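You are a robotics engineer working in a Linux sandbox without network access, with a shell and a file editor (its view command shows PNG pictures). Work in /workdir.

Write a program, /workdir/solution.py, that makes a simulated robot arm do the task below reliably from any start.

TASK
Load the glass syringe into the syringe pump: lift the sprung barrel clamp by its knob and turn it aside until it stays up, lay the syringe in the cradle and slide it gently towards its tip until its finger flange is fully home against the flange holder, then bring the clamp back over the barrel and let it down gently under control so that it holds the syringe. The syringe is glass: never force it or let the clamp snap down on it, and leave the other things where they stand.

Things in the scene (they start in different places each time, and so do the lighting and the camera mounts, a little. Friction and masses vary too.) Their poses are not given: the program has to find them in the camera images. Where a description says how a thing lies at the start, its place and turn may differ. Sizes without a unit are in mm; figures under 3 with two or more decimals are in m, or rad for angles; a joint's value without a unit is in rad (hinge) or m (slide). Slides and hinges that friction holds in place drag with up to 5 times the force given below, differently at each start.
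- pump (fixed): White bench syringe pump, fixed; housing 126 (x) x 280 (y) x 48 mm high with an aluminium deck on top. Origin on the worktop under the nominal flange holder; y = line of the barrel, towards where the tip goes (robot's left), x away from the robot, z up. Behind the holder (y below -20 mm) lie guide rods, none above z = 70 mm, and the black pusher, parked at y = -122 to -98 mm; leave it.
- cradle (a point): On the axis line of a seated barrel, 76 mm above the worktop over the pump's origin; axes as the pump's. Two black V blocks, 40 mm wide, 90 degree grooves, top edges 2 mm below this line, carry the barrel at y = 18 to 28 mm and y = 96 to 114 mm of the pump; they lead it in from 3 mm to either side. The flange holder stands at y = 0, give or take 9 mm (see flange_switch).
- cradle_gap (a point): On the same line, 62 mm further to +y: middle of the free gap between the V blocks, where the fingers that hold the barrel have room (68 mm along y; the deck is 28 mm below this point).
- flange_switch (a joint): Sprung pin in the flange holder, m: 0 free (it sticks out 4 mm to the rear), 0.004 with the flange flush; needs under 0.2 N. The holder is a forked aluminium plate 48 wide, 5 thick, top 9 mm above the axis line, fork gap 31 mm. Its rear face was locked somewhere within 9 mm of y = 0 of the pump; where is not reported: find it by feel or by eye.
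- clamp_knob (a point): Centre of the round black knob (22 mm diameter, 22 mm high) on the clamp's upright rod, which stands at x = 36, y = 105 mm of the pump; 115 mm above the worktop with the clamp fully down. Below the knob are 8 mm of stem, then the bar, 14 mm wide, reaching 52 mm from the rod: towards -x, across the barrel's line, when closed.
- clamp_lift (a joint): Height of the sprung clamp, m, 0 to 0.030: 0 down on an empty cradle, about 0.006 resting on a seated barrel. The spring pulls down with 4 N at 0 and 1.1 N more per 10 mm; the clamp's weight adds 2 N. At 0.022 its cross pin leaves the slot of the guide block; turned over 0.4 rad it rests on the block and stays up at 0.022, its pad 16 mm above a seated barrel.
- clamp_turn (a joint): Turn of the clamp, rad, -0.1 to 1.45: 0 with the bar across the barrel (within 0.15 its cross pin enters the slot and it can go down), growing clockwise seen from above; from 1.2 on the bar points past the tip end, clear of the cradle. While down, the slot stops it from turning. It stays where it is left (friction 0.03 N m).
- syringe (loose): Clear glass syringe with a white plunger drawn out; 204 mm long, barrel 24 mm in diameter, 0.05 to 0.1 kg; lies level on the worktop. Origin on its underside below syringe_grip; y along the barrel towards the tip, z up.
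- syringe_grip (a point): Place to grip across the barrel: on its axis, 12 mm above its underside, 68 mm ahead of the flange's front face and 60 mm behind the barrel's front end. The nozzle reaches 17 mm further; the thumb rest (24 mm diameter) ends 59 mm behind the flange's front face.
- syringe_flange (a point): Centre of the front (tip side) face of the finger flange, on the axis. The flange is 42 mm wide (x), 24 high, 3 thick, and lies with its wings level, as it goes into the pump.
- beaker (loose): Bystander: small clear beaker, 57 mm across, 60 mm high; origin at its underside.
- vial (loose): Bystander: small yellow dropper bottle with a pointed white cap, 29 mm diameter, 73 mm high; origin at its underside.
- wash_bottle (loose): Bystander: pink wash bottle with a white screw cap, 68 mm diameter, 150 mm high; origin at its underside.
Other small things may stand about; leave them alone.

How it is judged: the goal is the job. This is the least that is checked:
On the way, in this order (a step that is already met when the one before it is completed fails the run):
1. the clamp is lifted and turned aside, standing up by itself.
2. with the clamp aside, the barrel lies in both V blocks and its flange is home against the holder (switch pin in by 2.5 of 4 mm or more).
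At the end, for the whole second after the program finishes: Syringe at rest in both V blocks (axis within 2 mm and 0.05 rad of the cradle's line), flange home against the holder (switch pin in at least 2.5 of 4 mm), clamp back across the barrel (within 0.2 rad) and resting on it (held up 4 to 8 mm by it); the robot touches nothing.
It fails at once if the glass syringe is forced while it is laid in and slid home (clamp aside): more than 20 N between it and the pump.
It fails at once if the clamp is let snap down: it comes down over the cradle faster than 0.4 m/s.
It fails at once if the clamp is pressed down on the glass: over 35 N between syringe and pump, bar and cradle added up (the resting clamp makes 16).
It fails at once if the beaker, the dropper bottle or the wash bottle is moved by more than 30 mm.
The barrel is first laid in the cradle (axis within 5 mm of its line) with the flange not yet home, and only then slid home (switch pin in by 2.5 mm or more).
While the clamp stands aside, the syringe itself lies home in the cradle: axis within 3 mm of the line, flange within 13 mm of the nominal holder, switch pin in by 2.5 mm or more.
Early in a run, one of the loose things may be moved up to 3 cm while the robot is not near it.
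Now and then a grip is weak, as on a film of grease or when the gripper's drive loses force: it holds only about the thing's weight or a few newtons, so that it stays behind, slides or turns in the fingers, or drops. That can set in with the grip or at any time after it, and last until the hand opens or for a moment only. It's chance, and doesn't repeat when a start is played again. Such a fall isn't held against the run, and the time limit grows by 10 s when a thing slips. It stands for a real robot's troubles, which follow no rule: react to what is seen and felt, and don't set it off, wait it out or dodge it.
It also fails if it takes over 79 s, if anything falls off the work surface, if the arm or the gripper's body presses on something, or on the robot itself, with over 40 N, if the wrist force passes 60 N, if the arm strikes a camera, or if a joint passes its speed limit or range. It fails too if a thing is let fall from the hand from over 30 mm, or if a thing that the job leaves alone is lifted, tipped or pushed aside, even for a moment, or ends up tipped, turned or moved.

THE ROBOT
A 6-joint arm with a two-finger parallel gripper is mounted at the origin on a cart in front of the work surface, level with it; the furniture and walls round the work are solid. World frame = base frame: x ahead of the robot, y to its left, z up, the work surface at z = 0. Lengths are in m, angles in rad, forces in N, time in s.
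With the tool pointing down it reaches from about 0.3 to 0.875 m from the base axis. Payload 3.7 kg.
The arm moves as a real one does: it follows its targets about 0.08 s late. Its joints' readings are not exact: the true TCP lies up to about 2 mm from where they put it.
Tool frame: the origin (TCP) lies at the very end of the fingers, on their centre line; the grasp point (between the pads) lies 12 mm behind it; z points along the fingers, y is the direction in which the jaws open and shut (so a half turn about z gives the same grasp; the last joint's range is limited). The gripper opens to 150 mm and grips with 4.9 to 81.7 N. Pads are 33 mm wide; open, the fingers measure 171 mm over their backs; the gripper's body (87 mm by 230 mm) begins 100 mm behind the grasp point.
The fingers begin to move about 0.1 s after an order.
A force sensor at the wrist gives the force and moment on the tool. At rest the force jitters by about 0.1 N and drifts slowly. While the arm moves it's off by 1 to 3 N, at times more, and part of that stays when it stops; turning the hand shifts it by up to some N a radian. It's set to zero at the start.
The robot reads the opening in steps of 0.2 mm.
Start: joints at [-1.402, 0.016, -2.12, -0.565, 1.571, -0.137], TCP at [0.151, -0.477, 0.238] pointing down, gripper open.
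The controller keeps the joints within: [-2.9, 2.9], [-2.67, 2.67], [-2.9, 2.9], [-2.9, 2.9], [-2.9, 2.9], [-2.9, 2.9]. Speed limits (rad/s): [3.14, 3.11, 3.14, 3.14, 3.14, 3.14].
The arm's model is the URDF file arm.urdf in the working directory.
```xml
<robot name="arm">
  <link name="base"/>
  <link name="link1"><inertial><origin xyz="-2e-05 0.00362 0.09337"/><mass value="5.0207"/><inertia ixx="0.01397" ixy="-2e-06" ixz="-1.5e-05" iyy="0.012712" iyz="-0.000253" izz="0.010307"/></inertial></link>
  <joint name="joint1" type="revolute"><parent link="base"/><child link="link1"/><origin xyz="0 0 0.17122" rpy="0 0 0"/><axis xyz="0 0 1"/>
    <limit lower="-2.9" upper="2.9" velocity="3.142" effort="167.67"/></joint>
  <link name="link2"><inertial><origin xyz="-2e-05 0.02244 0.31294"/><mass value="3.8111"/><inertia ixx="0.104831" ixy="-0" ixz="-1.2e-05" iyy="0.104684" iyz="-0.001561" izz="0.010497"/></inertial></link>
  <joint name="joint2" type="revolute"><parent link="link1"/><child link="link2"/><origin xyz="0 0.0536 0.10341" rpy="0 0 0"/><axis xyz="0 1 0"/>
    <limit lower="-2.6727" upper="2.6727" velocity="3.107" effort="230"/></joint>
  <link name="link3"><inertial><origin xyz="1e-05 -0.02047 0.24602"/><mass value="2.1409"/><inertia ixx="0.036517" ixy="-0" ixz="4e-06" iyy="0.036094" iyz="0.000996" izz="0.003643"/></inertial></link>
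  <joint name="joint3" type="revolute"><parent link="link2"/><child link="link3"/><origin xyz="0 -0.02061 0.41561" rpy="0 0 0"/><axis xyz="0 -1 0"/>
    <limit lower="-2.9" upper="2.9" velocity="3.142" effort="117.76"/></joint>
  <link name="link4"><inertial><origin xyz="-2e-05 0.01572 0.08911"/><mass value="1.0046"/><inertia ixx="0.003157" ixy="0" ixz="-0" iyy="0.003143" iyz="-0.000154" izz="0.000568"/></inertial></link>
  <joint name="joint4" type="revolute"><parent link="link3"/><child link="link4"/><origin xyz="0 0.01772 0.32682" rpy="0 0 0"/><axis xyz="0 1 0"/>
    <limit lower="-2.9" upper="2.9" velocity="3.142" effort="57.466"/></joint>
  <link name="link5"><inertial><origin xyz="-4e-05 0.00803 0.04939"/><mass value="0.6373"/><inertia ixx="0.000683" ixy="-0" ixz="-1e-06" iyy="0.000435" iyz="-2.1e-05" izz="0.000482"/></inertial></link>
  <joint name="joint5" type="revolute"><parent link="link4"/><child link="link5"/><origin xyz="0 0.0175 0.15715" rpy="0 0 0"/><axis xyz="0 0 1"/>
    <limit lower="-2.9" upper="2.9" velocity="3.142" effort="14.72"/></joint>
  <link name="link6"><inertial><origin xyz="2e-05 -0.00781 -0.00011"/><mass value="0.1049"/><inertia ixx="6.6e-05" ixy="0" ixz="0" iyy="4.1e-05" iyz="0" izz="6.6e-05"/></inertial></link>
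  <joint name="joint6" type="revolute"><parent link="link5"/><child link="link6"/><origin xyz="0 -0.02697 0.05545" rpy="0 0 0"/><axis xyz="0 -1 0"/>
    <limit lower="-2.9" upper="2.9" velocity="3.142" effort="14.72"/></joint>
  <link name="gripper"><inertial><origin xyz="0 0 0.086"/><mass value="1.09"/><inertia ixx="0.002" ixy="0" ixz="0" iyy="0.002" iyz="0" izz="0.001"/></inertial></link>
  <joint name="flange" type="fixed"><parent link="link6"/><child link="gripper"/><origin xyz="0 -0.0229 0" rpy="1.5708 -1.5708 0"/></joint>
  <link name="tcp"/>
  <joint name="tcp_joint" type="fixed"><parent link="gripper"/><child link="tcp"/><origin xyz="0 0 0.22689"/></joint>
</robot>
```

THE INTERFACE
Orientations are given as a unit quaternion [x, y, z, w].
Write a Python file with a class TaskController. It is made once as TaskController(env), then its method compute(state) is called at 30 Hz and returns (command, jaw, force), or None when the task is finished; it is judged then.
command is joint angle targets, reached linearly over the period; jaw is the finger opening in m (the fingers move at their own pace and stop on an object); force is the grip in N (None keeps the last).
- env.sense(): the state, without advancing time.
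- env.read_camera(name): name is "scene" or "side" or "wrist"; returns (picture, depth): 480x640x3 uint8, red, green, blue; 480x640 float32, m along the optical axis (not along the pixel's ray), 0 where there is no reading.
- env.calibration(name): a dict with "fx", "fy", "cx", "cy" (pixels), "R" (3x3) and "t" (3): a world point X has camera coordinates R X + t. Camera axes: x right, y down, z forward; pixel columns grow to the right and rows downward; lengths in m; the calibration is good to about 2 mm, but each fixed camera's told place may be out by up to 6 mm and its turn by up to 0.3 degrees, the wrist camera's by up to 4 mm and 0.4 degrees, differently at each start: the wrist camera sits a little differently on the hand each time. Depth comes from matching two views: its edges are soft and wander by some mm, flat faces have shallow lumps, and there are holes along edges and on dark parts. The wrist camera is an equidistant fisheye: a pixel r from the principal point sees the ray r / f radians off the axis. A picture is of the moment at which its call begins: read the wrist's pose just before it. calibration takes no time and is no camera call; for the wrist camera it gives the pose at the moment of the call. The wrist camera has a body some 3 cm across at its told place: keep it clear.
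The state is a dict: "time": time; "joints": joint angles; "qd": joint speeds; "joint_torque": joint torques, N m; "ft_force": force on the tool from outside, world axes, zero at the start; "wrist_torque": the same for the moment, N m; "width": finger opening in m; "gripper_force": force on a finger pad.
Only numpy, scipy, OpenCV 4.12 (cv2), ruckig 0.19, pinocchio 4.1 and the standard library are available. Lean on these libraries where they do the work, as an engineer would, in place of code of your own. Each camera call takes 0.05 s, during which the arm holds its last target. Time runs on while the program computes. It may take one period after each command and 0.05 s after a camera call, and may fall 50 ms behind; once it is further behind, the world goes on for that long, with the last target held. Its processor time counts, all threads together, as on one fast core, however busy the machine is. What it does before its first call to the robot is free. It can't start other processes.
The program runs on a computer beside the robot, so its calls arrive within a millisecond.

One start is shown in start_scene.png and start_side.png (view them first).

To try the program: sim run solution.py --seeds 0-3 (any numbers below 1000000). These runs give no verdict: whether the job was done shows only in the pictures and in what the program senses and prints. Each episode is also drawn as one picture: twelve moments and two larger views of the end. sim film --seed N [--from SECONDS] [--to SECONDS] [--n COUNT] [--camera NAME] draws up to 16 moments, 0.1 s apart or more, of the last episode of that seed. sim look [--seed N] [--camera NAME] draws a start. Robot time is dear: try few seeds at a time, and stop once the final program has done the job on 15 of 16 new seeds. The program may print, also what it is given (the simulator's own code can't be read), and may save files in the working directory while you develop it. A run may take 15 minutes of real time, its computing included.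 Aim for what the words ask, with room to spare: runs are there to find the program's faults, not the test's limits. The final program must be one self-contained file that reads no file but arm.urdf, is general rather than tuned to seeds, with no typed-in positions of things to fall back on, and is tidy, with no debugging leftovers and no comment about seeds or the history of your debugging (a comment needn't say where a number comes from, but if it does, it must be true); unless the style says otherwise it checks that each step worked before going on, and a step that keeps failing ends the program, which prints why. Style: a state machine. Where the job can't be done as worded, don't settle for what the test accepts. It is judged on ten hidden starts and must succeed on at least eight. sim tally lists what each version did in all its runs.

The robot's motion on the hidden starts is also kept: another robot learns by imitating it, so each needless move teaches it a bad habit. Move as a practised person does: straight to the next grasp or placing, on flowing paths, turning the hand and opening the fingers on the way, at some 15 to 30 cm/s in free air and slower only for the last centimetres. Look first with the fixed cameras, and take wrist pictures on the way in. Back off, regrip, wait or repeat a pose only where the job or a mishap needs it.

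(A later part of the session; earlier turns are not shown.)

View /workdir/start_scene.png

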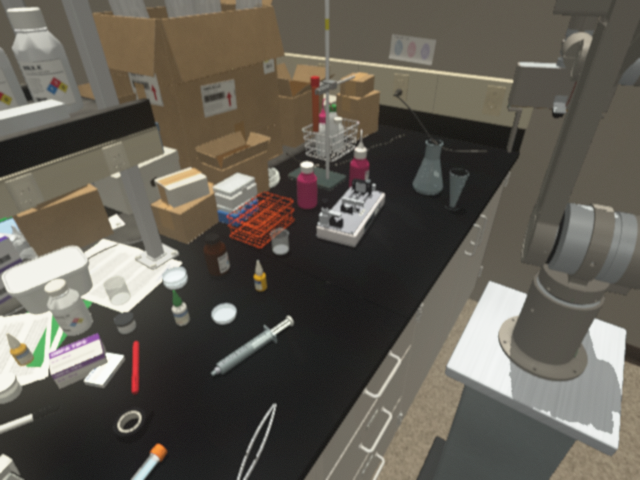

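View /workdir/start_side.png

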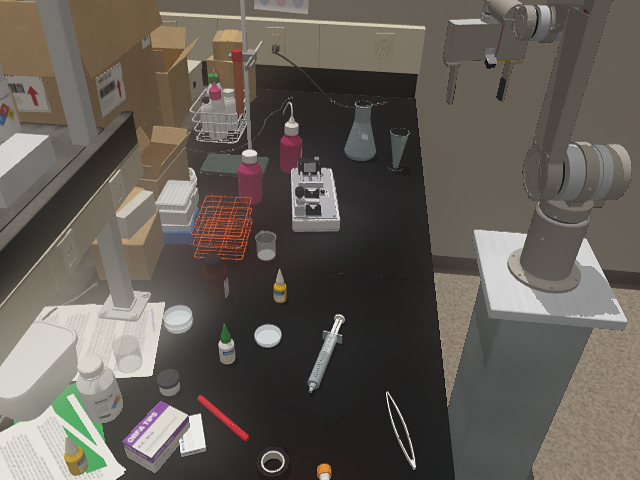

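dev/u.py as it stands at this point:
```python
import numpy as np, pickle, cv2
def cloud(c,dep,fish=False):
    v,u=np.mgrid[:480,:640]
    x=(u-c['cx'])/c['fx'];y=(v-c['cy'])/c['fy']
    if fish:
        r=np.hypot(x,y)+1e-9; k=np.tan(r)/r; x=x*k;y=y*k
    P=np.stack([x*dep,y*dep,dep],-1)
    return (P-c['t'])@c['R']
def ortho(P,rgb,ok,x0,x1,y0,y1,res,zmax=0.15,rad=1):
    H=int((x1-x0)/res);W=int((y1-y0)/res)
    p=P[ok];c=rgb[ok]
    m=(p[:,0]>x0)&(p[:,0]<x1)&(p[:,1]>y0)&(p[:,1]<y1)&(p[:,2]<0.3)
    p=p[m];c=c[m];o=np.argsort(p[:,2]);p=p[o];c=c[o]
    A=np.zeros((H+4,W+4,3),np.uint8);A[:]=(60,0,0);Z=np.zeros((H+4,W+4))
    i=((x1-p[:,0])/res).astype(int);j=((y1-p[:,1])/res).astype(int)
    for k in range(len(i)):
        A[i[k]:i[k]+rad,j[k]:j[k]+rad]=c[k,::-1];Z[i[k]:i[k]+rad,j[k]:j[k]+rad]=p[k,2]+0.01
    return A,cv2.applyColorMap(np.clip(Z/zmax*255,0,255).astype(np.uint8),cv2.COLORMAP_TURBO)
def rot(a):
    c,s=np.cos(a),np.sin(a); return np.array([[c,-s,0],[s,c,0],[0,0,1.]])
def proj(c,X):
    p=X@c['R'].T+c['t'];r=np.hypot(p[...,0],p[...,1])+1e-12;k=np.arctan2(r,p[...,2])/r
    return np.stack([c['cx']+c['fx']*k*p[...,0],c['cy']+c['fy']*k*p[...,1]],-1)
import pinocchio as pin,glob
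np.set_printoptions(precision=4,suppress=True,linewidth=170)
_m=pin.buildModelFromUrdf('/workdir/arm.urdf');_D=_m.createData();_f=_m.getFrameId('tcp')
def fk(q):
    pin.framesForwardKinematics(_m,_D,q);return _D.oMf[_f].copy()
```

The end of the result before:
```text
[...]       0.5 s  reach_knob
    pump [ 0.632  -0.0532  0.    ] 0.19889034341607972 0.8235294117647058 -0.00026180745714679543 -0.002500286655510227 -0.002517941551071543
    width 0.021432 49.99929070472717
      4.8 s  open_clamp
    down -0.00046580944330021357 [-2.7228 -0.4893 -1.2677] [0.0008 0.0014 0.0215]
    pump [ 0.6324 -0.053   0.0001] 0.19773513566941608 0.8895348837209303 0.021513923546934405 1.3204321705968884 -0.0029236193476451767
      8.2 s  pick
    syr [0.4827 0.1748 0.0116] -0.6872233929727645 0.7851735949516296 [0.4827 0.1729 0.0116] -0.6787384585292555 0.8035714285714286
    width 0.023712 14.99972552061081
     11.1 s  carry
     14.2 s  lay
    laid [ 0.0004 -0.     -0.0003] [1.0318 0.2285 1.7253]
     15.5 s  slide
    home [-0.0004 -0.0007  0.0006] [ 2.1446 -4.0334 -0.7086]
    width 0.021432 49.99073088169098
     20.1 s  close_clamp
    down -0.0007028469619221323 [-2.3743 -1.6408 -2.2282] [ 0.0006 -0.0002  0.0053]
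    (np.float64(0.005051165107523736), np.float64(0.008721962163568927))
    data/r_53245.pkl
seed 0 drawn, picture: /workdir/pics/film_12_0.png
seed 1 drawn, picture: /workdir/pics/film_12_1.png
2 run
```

```bash
cd /workdir/dev; cat > show.py <<'E'
from u import *
import sys
d=pickle.load(open('../data/r_%s.pkl'%sys.argv[1],'rb'))
I=[]
for n,st,c,rgb,dep in d['shots']:
    if n!='wrist' or st['time']<.3:continue
    P=cloud(c,dep,True);z=cv2.applyColorMap(np.clip((P[...,2]+.01)/.2*255,0,255).astype(np.uint8),cv2.COLORMAP_TURBO);z[dep==0]=0
    im=np.vstack([rgb[:390,140:450,::-1],z[:390,140:450]]).copy();cv2.putText(im,'%.1f'%st['time'],(5,20),0,.7,(0,255,0),2);I.append(im)
I=I[:12]
while len(I)>7 and len(I)<12:I.append(I[0]*0)
cv2.imwrite('../a.png',np.hstack(I) if len(I)<8 else np.vstack([np.hstack(I[:6]),np.hstack(I[6:])]))
L=d['log'];t=np.array([l[1]['time'] for l in L]);F=np.array([l[1]['ft_force'] for l in L]);M=np.array([l[1]['wrist_torque'] for l in L]);X=np.array([l[3] for l in L])
v=np.linalg.norm(np.gradient(X,t,axis=0),axis=1)
A=np.full((1000,1800,3),255,np.uint8);tx=lambda t:t/L[-1][1]['time']*1780
def pl(y,y0,k,c):cv2.polylines(A,[np.int32(np.c_[tx(t),y0-y*k])],False,c,1,cv2.LINE_AA)
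for g in range(-10,11,2):pl(0*t+g,260,24,(220,220,220))
for g in(0,.1,.2,.3):pl(0*t+g,980,900,(220,220,220))
for i,c in enumerate([(0,0,255),(0,160,0),(255,0,0)]):pl(F[:,i],260,24,c);pl(M[:,i],600,100,c)
pl(v,980,900,(0,0,0));pl(X[:,2],980,900,(255,0,0));pl(np.array([l[1]['width'] for l in L]),980,900,(0,160,0));pl(np.array([l[1]['gripper_force'] for l in L]),980,3,(0,0,255))
for i in range(1,len(L)):
    if L[i][0]!=L[i-1][0]:x=int(tx(t[i]));cv2.line(A,(x,0),(x,1000),(150,150,150));cv2.putText(A,'%s %.1f'%(L[i][0],t[i]),(x,12+i%3*12),0,.45,(0,0,0))
cv2.imwrite('../b.png',A)
if len(sys.argv)>2:
  for l in L:
    if float(sys.argv[2])<l[1]['time']<float(sys.argv[3]):print(l[0],'%.2f'%l[1]['time'],(l[2][:3]*1e3).round(2),(l[3]*1e3).round(2),l[1]['ft_force'].round(2),round(l[1]['width'],4),round(l[1]['gripper_force'],1))
E
python show.py 53626 14.4 18
```

View /workdir/a.png

View /workdir/b.png

View /workdir/pics/film_12_0.png

```text
lay 14.41 [453.3  -26.95  72.46] [453.34 -26.93  73.87] [ 0.82 -0.41 -1.04] 0.0237 15.0
lay 14.44 [453.3  -26.95  72.46] [453.1  -26.87  72.86] [ 0.33  0.14 -1.84] 0.0237 15.0
lay 14.47 [453.3  -26.95  72.46] [452.93 -26.81  72.23] [ 0.25 -0.08 -1.07] 0.0237 15.0
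lay 14.51 [453.3  -26.95  72.46] [452.9  -26.8   71.99] [ 0.27  0.07 -0.8 ] 0.0237 15.0
lay 14.54 [453.3  -26.95  72.46] [453.01 -26.82  72.05] [ 0.36 -0.26 -0.58] 0.0237 15.0
lay 14.57 [453.3  -26.95  72.29] [453.08 -26.82  72.11] [ 0.26 -0.2  -0.59] 0.0237 15.0
lay 14.61 [453.3  -26.95  72.13] [453.12 -26.83  72.14] [ 0.22 -0.18 -0.73] 0.0237 15.0
lay 14.64 [453.3  -26.95  71.96] [453.18 -26.84  72.18] [ 0.2  -0.31 -0.96] 0.0237 15.0
lay 14.68 [453.3  -26.95  71.79] [453.33 -26.87  72.3 ] [ 0.27 -0.13 -0.9 ] 0.0237 15.0
lay 14.71 [453.3  -26.95  71.63] [453.53 -26.91  72.45] [ 0.34 -0.13 -0.65] 0.0237 15.0
lay 14.74 [453.3  -26.95  71.46] [453.7  -26.94  72.52] [ 0.28 -0.24 -0.79] 0.0237 15.0
lay 14.78 [453.3  -26.95  71.29] [453.77 -26.95  72.46] [ 0.46 -0.21 -0.49] 0.0237 15.0
lay 14.81 [453.3  -26.95  71.13] [453.75 -26.95  72.29] [ 0.52  0.11 -0.51] 0.0237 15.0
lay 14.84 [453.3  -26.95  70.96] [453.69 -26.93  72.06] [ 0.12 -0.09 -0.99] 0.0237 15.0
lay 14.88 [453.3  -26.95  70.79] [453.61 -26.92  71.8 ] [ 0.25 -0.35 -1.03] 0.0237 15.0
lay 14.91 [453.3  -26.95  70.63] [453.53 -26.9   71.54] [-0.02 -0.28 -1.02] 0.0237 15.0
lay 14.94 [453.3  -26.95  70.46] [453.48 -26.88  71.29] [ 0.07 -0.42 -0.81] 0.0237 15.0
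lay 14.97 [453.3  -26.95  70.29] [453.43 -26.87  71.05] [ 0.16  0.05 -0.83] 0.0237 15.0
lay 15.01 [453.3  -26.95  70.13] [453.4  -26.87  70.83] [ 0.03 -0.28 -0.85] 0.0237 15.0
lay 15.04 [453.3  -26.95  69.96] [453.38 -26.86  70.63] [ 0.01 -0.13 -0.88] 0.0237 15.0
lay 15.07 [453.3  -26.95  69.79] [453.37 -26.86  70.43] [ 0.17  0.02 -0.59] 0.0237 15.0
lay 15.11 [453.3  -26.95  69.63] [453.36 -26.86  70.24] [ 0.28  0.16 -0.72] 0.0237 15.0
lay 15.14 [453.3  -26.95  69.46] [453.35 -26.86  70.05] [-0.06  0.08 -0.8 ] 0.0237 15.0
lay 15.18 [453.3  -26.95  69.29] [453.34 -26.85  69.87] [ 0.19  0.05 -0.56] 0.0237 15.0
lay 15.21 [453.3  -26.95  69.13] [453.34 -26.85  69.7 ] [ 0.13 -0.22 -0.78] 0.0237 15.0
lay 15.24 [453.3  -26.95  68.96] [453.33 -26.85  69.52] [ 0.49  0.09 -0.82] 0.0237 15.0
lay 15.28 [453.3  -26.95  68.79] [453.33 -26.85  69.35] [ 0.35 -0.18 -0.8 ] 0.0237 15.0
lay 15.31 [453.3  -26.95  68.63] [453.35 -26.85  69.19] [ 0.28 -0.11 -0.33] 0.0237 15.0
lay 15.34 [453.3  -26.95  68.46] [453.43 -26.88  69.09] [-0.35 -0.35  0.69] 0.0237 15.0
lay 15.38 [453.3  -26.95  68.46] [453.51 -26.91  69.  ] [-1.54 -0.2   3.62] 0.0237 15.0
lay 15.41 [453.3  -26.95  68.46] [453.55 -26.93  68.93] [-5.27  0.64  9.56] 0.0237 15.0
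lay 15.44 [453.3  -26.95  68.46] [453.55 -26.94  68.9 ] [-6.35  0.98 11.2 ] 0.0237 15.0
lay 15.47 [453.3  -26.95  68.46] [453.55 -26.93  68.91] [-5.62  0.82 10.08] 0.0237 15.0
lay 15.51 [453.3  -26.95  68.46] [453.55 -26.93  68.92] [-5.34  0.73  9.56] 0.0237 15.0
lay 15.54 [453.3  -26.95  68.46] [453.55 -26.93  68.91] [-5.37  0.84  9.67] 0.0237 15.0
lay 15.57 [453.3  -26.95  68.46] [453.55 -26.93  68.92] [-5.41  0.78  9.82] 0.0237 15.0
lay 15.61 [453.3  -26.95  68.46] [453.55 -26.93  68.92] [-5.5   0.75  9.52] 0.0237 15.0
lay 15.64 [453.3  -26.95  68.46] [453.55 -26.94  68.91] [-5.38  0.75  9.6 ] 0.0237 15.0
slide 15.68 [453.35 -26.72  68.71] [453.55 -26.93  68.91] [-5.25  0.75  9.73] 0.0237 15.0
slide 15.71 [453.4  -26.5   68.96] [453.55 -26.93  68.92] [-5.3   0.94  9.66] 0.0237 15.0
slide 15.74 [453.45 -26.27  69.2 ] [453.55 -26.94  68.91] [-5.33  0.78  9.58] 0.0237 15.0
slide 15.78 [453.5  -26.04  69.44] [453.55 -26.93  68.92] [-5.33  0.82  9.24] 0.0237 15.0
slide 15.81 [453.55 -25.81  69.6 ] [453.53 -26.93  68.94] [-3.02  0.18  6.7 ] 0.0237 15.0
slide 15.84 [453.6  -25.58  69.66] [453.48 -26.9   68.99] [ 0.54 -0.93  2.71] 0.0237 15.0
slide 15.88 [453.65 -25.36  69.7 ] [453.45 -26.81  69.05] [ 0.96 -1.41  1.67] 0.0237 15.0
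slide 15.91 [453.7  -25.13  69.71] [453.42 -26.65  69.1 ] [ 1.22 -0.95  0.98] 0.0237 15.0
slide 15.94 [453.75 -24.9   69.72] [453.42 -26.41  69.16] [ 1.24 -0.88  0.64] 0.0237 15.0
slide 15.97 [453.8  -24.67  69.72] [453.45 -26.14  69.2 ] [ 1.25 -0.63  0.35] 0.0237 15.0
slide 16.01 [453.85 -24.44  69.72] [453.47 -25.83  69.23] [ 1.12 -0.76  0.67] 0.0237 15.0
slide 16.04 [453.9  -24.22  69.73] [453.51 -25.51  69.26] [ 1.49 -1.12  0.45] 0.0237 15.0
slide 16.07 [453.95 -23.99  69.73] [453.56 -25.19  69.29] [ 1.35 -0.87  0.5 ] 0.0237 15.0
slide 16.11 [454.   -23.76  69.73] [453.6  -24.87  69.32] [ 1.21 -0.76  0.32] 0.0237 15.0
slide 16.14 [454.05 -23.53  69.72] [453.65 -24.57  69.34] [ 1.35 -0.57  0.09] 0.0237 15.0
slide 16.18 [454.1  -23.3   69.71] [453.69 -24.26  69.37] [ 0.89 -0.64  0.2 ] 0.0237 15.0
slide 16.21 [454.15 -23.08  69.69] [453.74 -23.97  69.39] [ 1.   -0.88 -0.22] 0.0237 15.0
slide 16.24 [454.19 -22.85  69.68] [453.79 -23.69  69.41] [ 0.99 -0.74 -0.09] 0.0237 15.0
slide 16.27 [454.24 -22.62  69.67] [453.84 -23.42  69.43] [ 0.89 -0.71 -0.12] 0.0237 15.0
slide 16.31 [454.29 -22.39  69.65] [453.89 -23.16  69.44] [ 0.76 -0.85 -0.11] 0.0237 15.0
slide 16.34 [454.34 -22.16  69.63] [453.94 -22.9   69.45] [ 0.86 -0.64 -0.34] 0.0237 15.0
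slide 16.38 [454.39 -21.94  69.61] [454.   -22.65  69.47] [ 0.3  -0.75 -0.46] 0.0237 15.0
slide 16.41 [454.44 -21.71  69.59] [454.05 -22.4   69.48] [ 0.18 -0.57 -0.23] 0.0237 15.0
slide 16.44 [454.49 -21.48  69.56] [454.1  -22.16  69.5 ] [-0.01 -0.61 -0.63] 0.0237 15.0
slide 16.48 [454.54 -21.25  69.53] [454.16 -21.92  69.52] [ 0.23 -0.09 -0.69] 0.0237 15.0
slide 16.51 [454.59 -21.02  69.51] [454.22 -21.66  69.54] [ 0.33  0.11 -0.65] 0.0237 15.0
slide 16.54 [454.64 -20.8   69.47] [454.29 -21.42  69.57] [ 0.06 -0.1  -0.87] 0.0237 15.0
slide 16.57 [454.69 -20.57  69.44] [454.36 -21.19  69.6 ] [ 0.13 -0.08 -0.88] 0.0237 15.0
slide 16.61 [454.74 -20.34  69.4 ] [454.44 -20.97  69.64] [ 0.39 -0.1  -0.94] 0.0237 15.0
slide 16.64 [454.79 -20.11  69.37] [454.53 -20.75  69.67] [ 0.27  0.06 -0.65] 0.0237 15.0
slide 16.68 [454.84 -19.88  69.35] [454.62 -20.53  69.71] [ 0.17  0.17 -0.6 ] 0.0237 15.0
slide 16.71 [454.89 -19.66  69.32] [454.7  -20.31  69.75] [ 0.26  0.2  -0.71] 0.0237 15.0
slide 16.74 [454.94 -19.43  69.29] [454.79 -20.1   69.79] [ 0.27 -0.01 -0.72] 0.0237 15.0
slide 16.77 [454.99 -19.2   69.26] [454.85 -19.88  69.78] [ 0.03 -0.04 -0.63] 0.0237 15.0
slide 16.81 [455.04 -18.97  69.23] [454.89 -19.65  69.73] [ 0.2   0.05 -0.68] 0.0237 15.0
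slide 16.84 [455.09 -18.75  69.19] [454.91 -19.42  69.64] [ 0.6  -0.11 -0.89] 0.0237 15.0
slide 16.88 [455.14 -18.52  69.16] [454.92 -19.19  69.53] [ 0.41 -0.14 -0.71] 0.0237 15.0
slide 16.91 [455.19 -18.29  69.13] [454.92 -18.96  69.42] [ 0.65 -0.29 -0.72] 0.0237 15.0
slide 16.94 [455.24 -18.06  69.12] [454.96 -18.74  69.33] [ 0.65 -0.8  -0.28] 0.0237 15.0
slide 16.98 [455.29 -17.83  69.1 ] [455.05 -18.53  69.28] [ 0.72 -0.76 -0.  ] 0.0237 15.0
slide 17.01 [455.34 -17.61  69.09] [455.16 -18.32  69.25] [ 0.91 -0.86 -0.11] 0.0237 15.0
slide 17.04 [455.39 -17.38  69.08] [455.24 -18.1   69.22] [ 0.62 -0.98  0.16] 0.0237 15.0
slide 17.07 [455.44 -17.15  69.07] [455.3  -17.88  69.19] [ 0.92 -0.75  0.02] 0.0237 15.0
slide 17.11 [455.49 -16.92  69.08] [455.36 -17.65  69.17] [ 0.84 -0.52  0.49] 0.0237 15.0
slide 17.14 [455.54 -16.69  69.07] [455.42 -17.43  69.15] [ 1.   -0.41  0.28] 0.0237 15.0
slide 17.18 [455.59 -16.47  69.07] [455.48 -17.2   69.15] [ 0.79 -0.66  0.28] 0.0237 15.0
slide 17.21 [455.64 -16.24  69.06] [455.53 -16.97  69.14] [ 0.94 -0.88 -0.04] 0.0237 15.0
slide 17.24 [455.69 -16.01  69.05] [455.59 -16.74  69.14] [ 0.86 -0.9   0.36] 0.0237 15.0
slide 17.27 [455.74 -15.78  69.05] [455.64 -16.52  69.13] [ 0.84 -0.84  0.26] 0.0237 15.0
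slide 17.31 [455.79 -15.55  69.05] [455.69 -16.3   69.13] [ 0.35 -0.85  0.25] 0.0237 15.0
slide 17.34 [455.84 -15.33  69.05] [455.69 -16.27  69.12] [ 0.12 -2.29  0.58] 0.0237 15.0
slide 17.38 [455.89 -15.1   69.06] [455.7  -16.25  69.11] [-0.32 -3.41  0.75] 0.0237 15.0
slide 17.41 [455.89 -15.1   69.06] [455.7  -16.24  69.1 ] [-0.69 -4.19  0.95] 0.0237 15.0
slide 17.44 [455.89 -15.1   69.06] [455.7  -16.22  69.1 ] [-1.28 -5.32  0.96] 0.0237 15.0
slide 17.48 [455.89 -15.1   69.06] [455.71 -16.2   69.1 ] [-1.41 -5.7   1.12] 0.0237 15.0
slide 17.51 [455.89 -15.1   69.06] [455.71 -16.2   69.1 ] [-1.57 -6.32  1.32] 0.0237 15.0
slide 17.54 [455.89 -15.1   69.06] [455.71 -16.2   69.1 ] [-1.54 -6.23  1.61] 0.0237 15.0
slide 17.57 [455.89 -15.1   69.06] [455.71 -16.2   69.1 ] [-1.77 -6.25  1.42] 0.0237 15.0
slide 17.61 [455.89 -15.1   69.06] [455.71 -16.2   69.1 ] [-1.74 -6.    1.46] 0.0237 15.0
slide 17.64 [455.89 -15.1   69.06] [455.71 -16.21  69.1 ] [-1.53 -6.26  1.41] 0.0237 15.0
slide 17.68 [455.89 -15.1   69.06] [455.71 -16.2   69.1 ] [-1.6  -6.28  1.31] 0.0237 15.0
slide 17.71 [455.89 -15.1   69.06] [455.71 -16.21  69.1 ] [-1.73 -6.35  1.31] 0.0237 15.0
slide 17.79 [455.89 -15.1   69.06] [455.71 -16.2   69.1 ] [-1.66 -6.22  1.27] 0.0237 15.0
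slide 17.82 [455.89 -15.1   69.06] [455.71 -16.2   69.1 ] [-1.47 -6.32  1.36] 0.0237 15.0
slide 17.86 [455.89 -15.1   69.06] [455.71 -16.2   69.1 ] [-1.56 -6.11  1.23] 0.0237 15.0
slide 17.89 [455.89 -15.1   69.06] [455.82 -15.53  69.09] [ 0.1   0.09 -0.01] 0.0257 0.0
slide 17.93 [455.89 -15.1   69.06] [455.93 -14.86  69.08] [0.24 0.46 0.06] 0.0296 0.0
slide 17.96 [455.89 -15.1   69.08] [455.94 -14.72  69.07] [0.22 0.08 0.12] 0.0347 0.0
slide 17.99 [455.89 -15.1   69.26] [455.94 -14.65  69.05] [ 0.25 -0.    0.07] 0.0401 0.0
```

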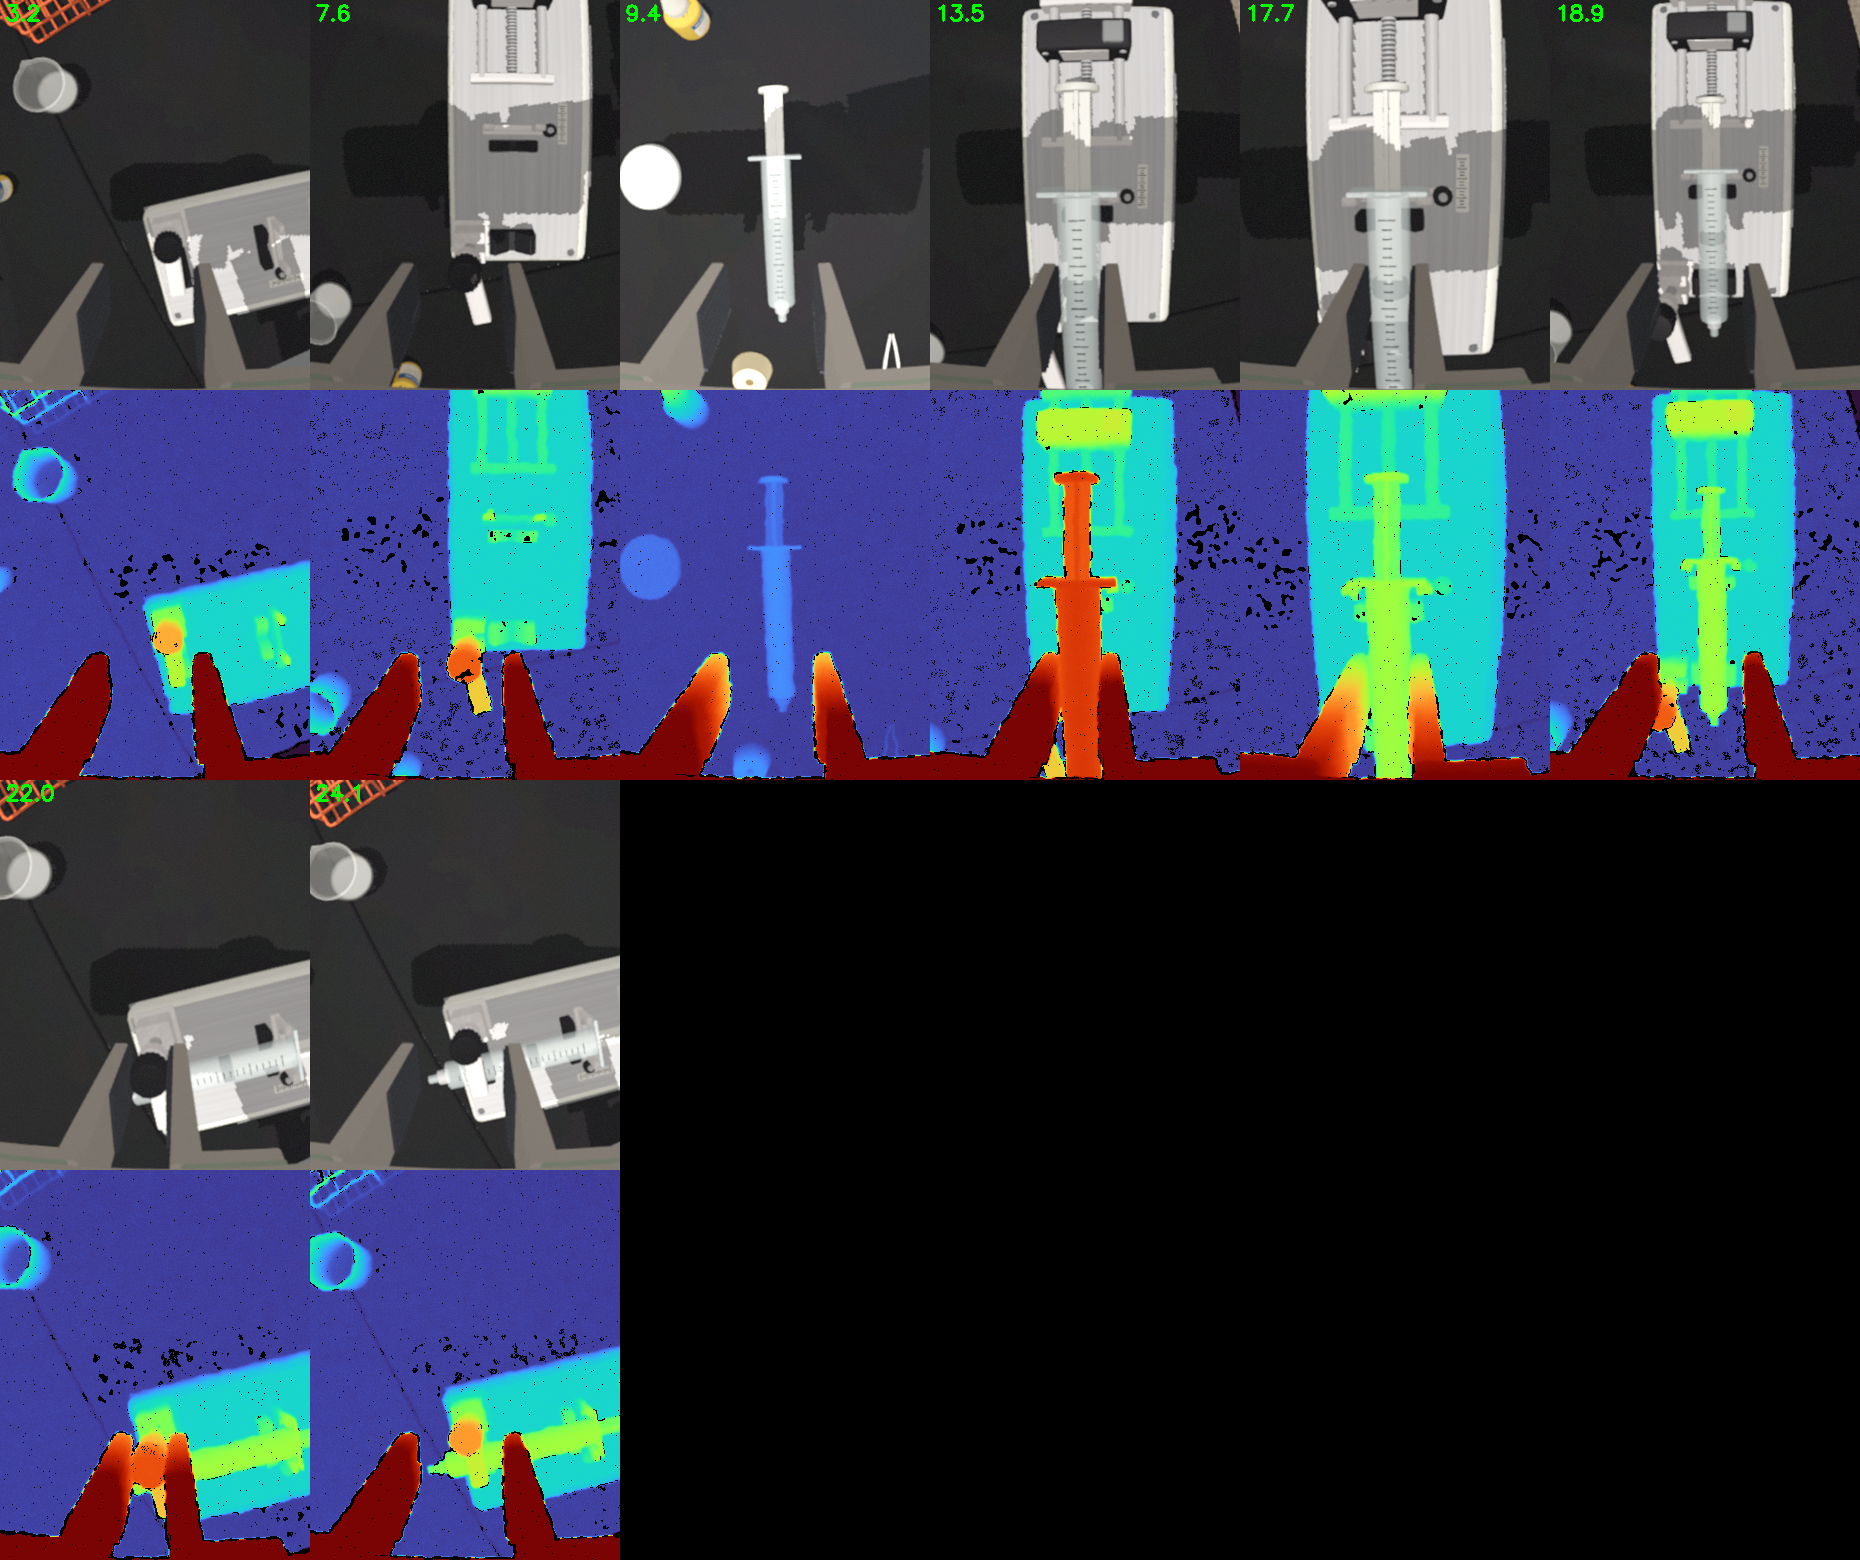

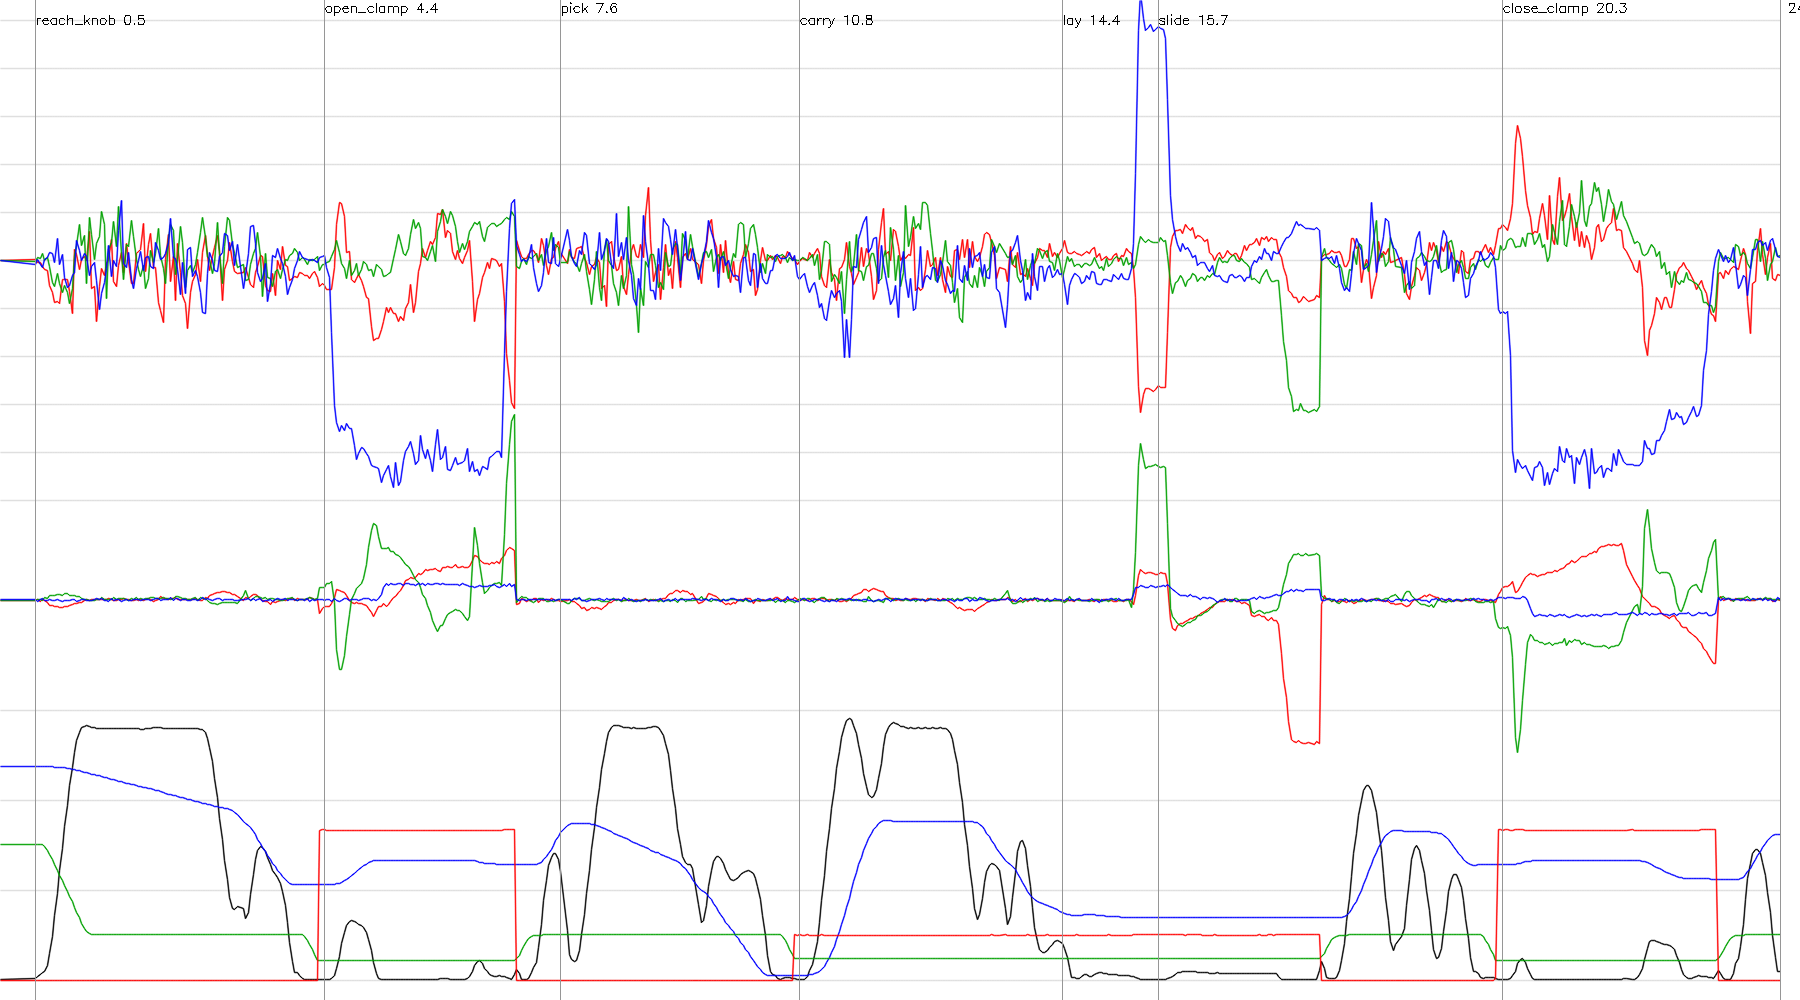

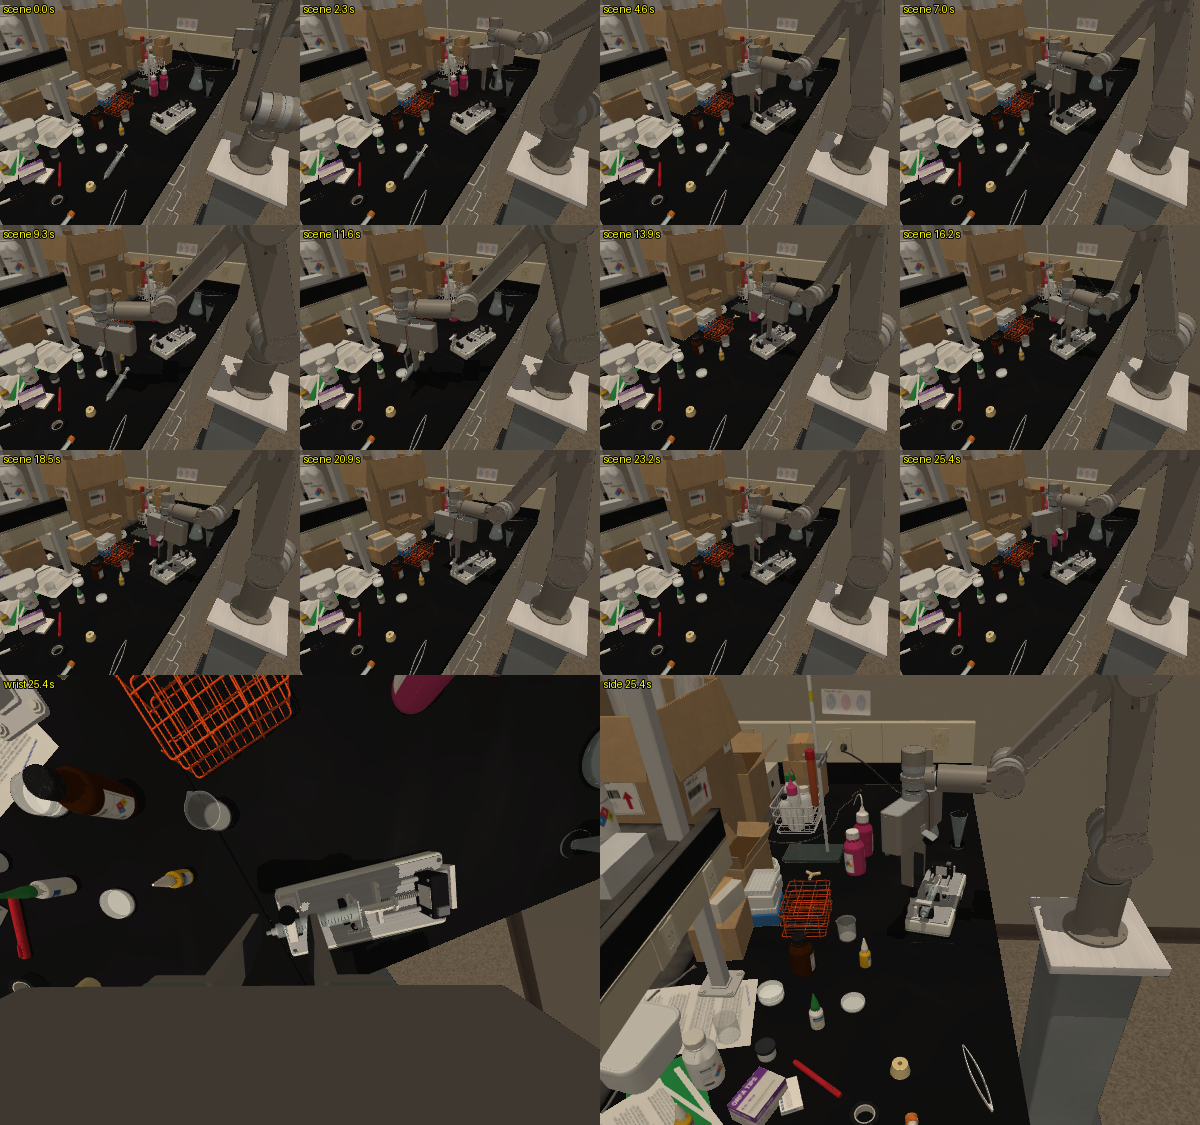

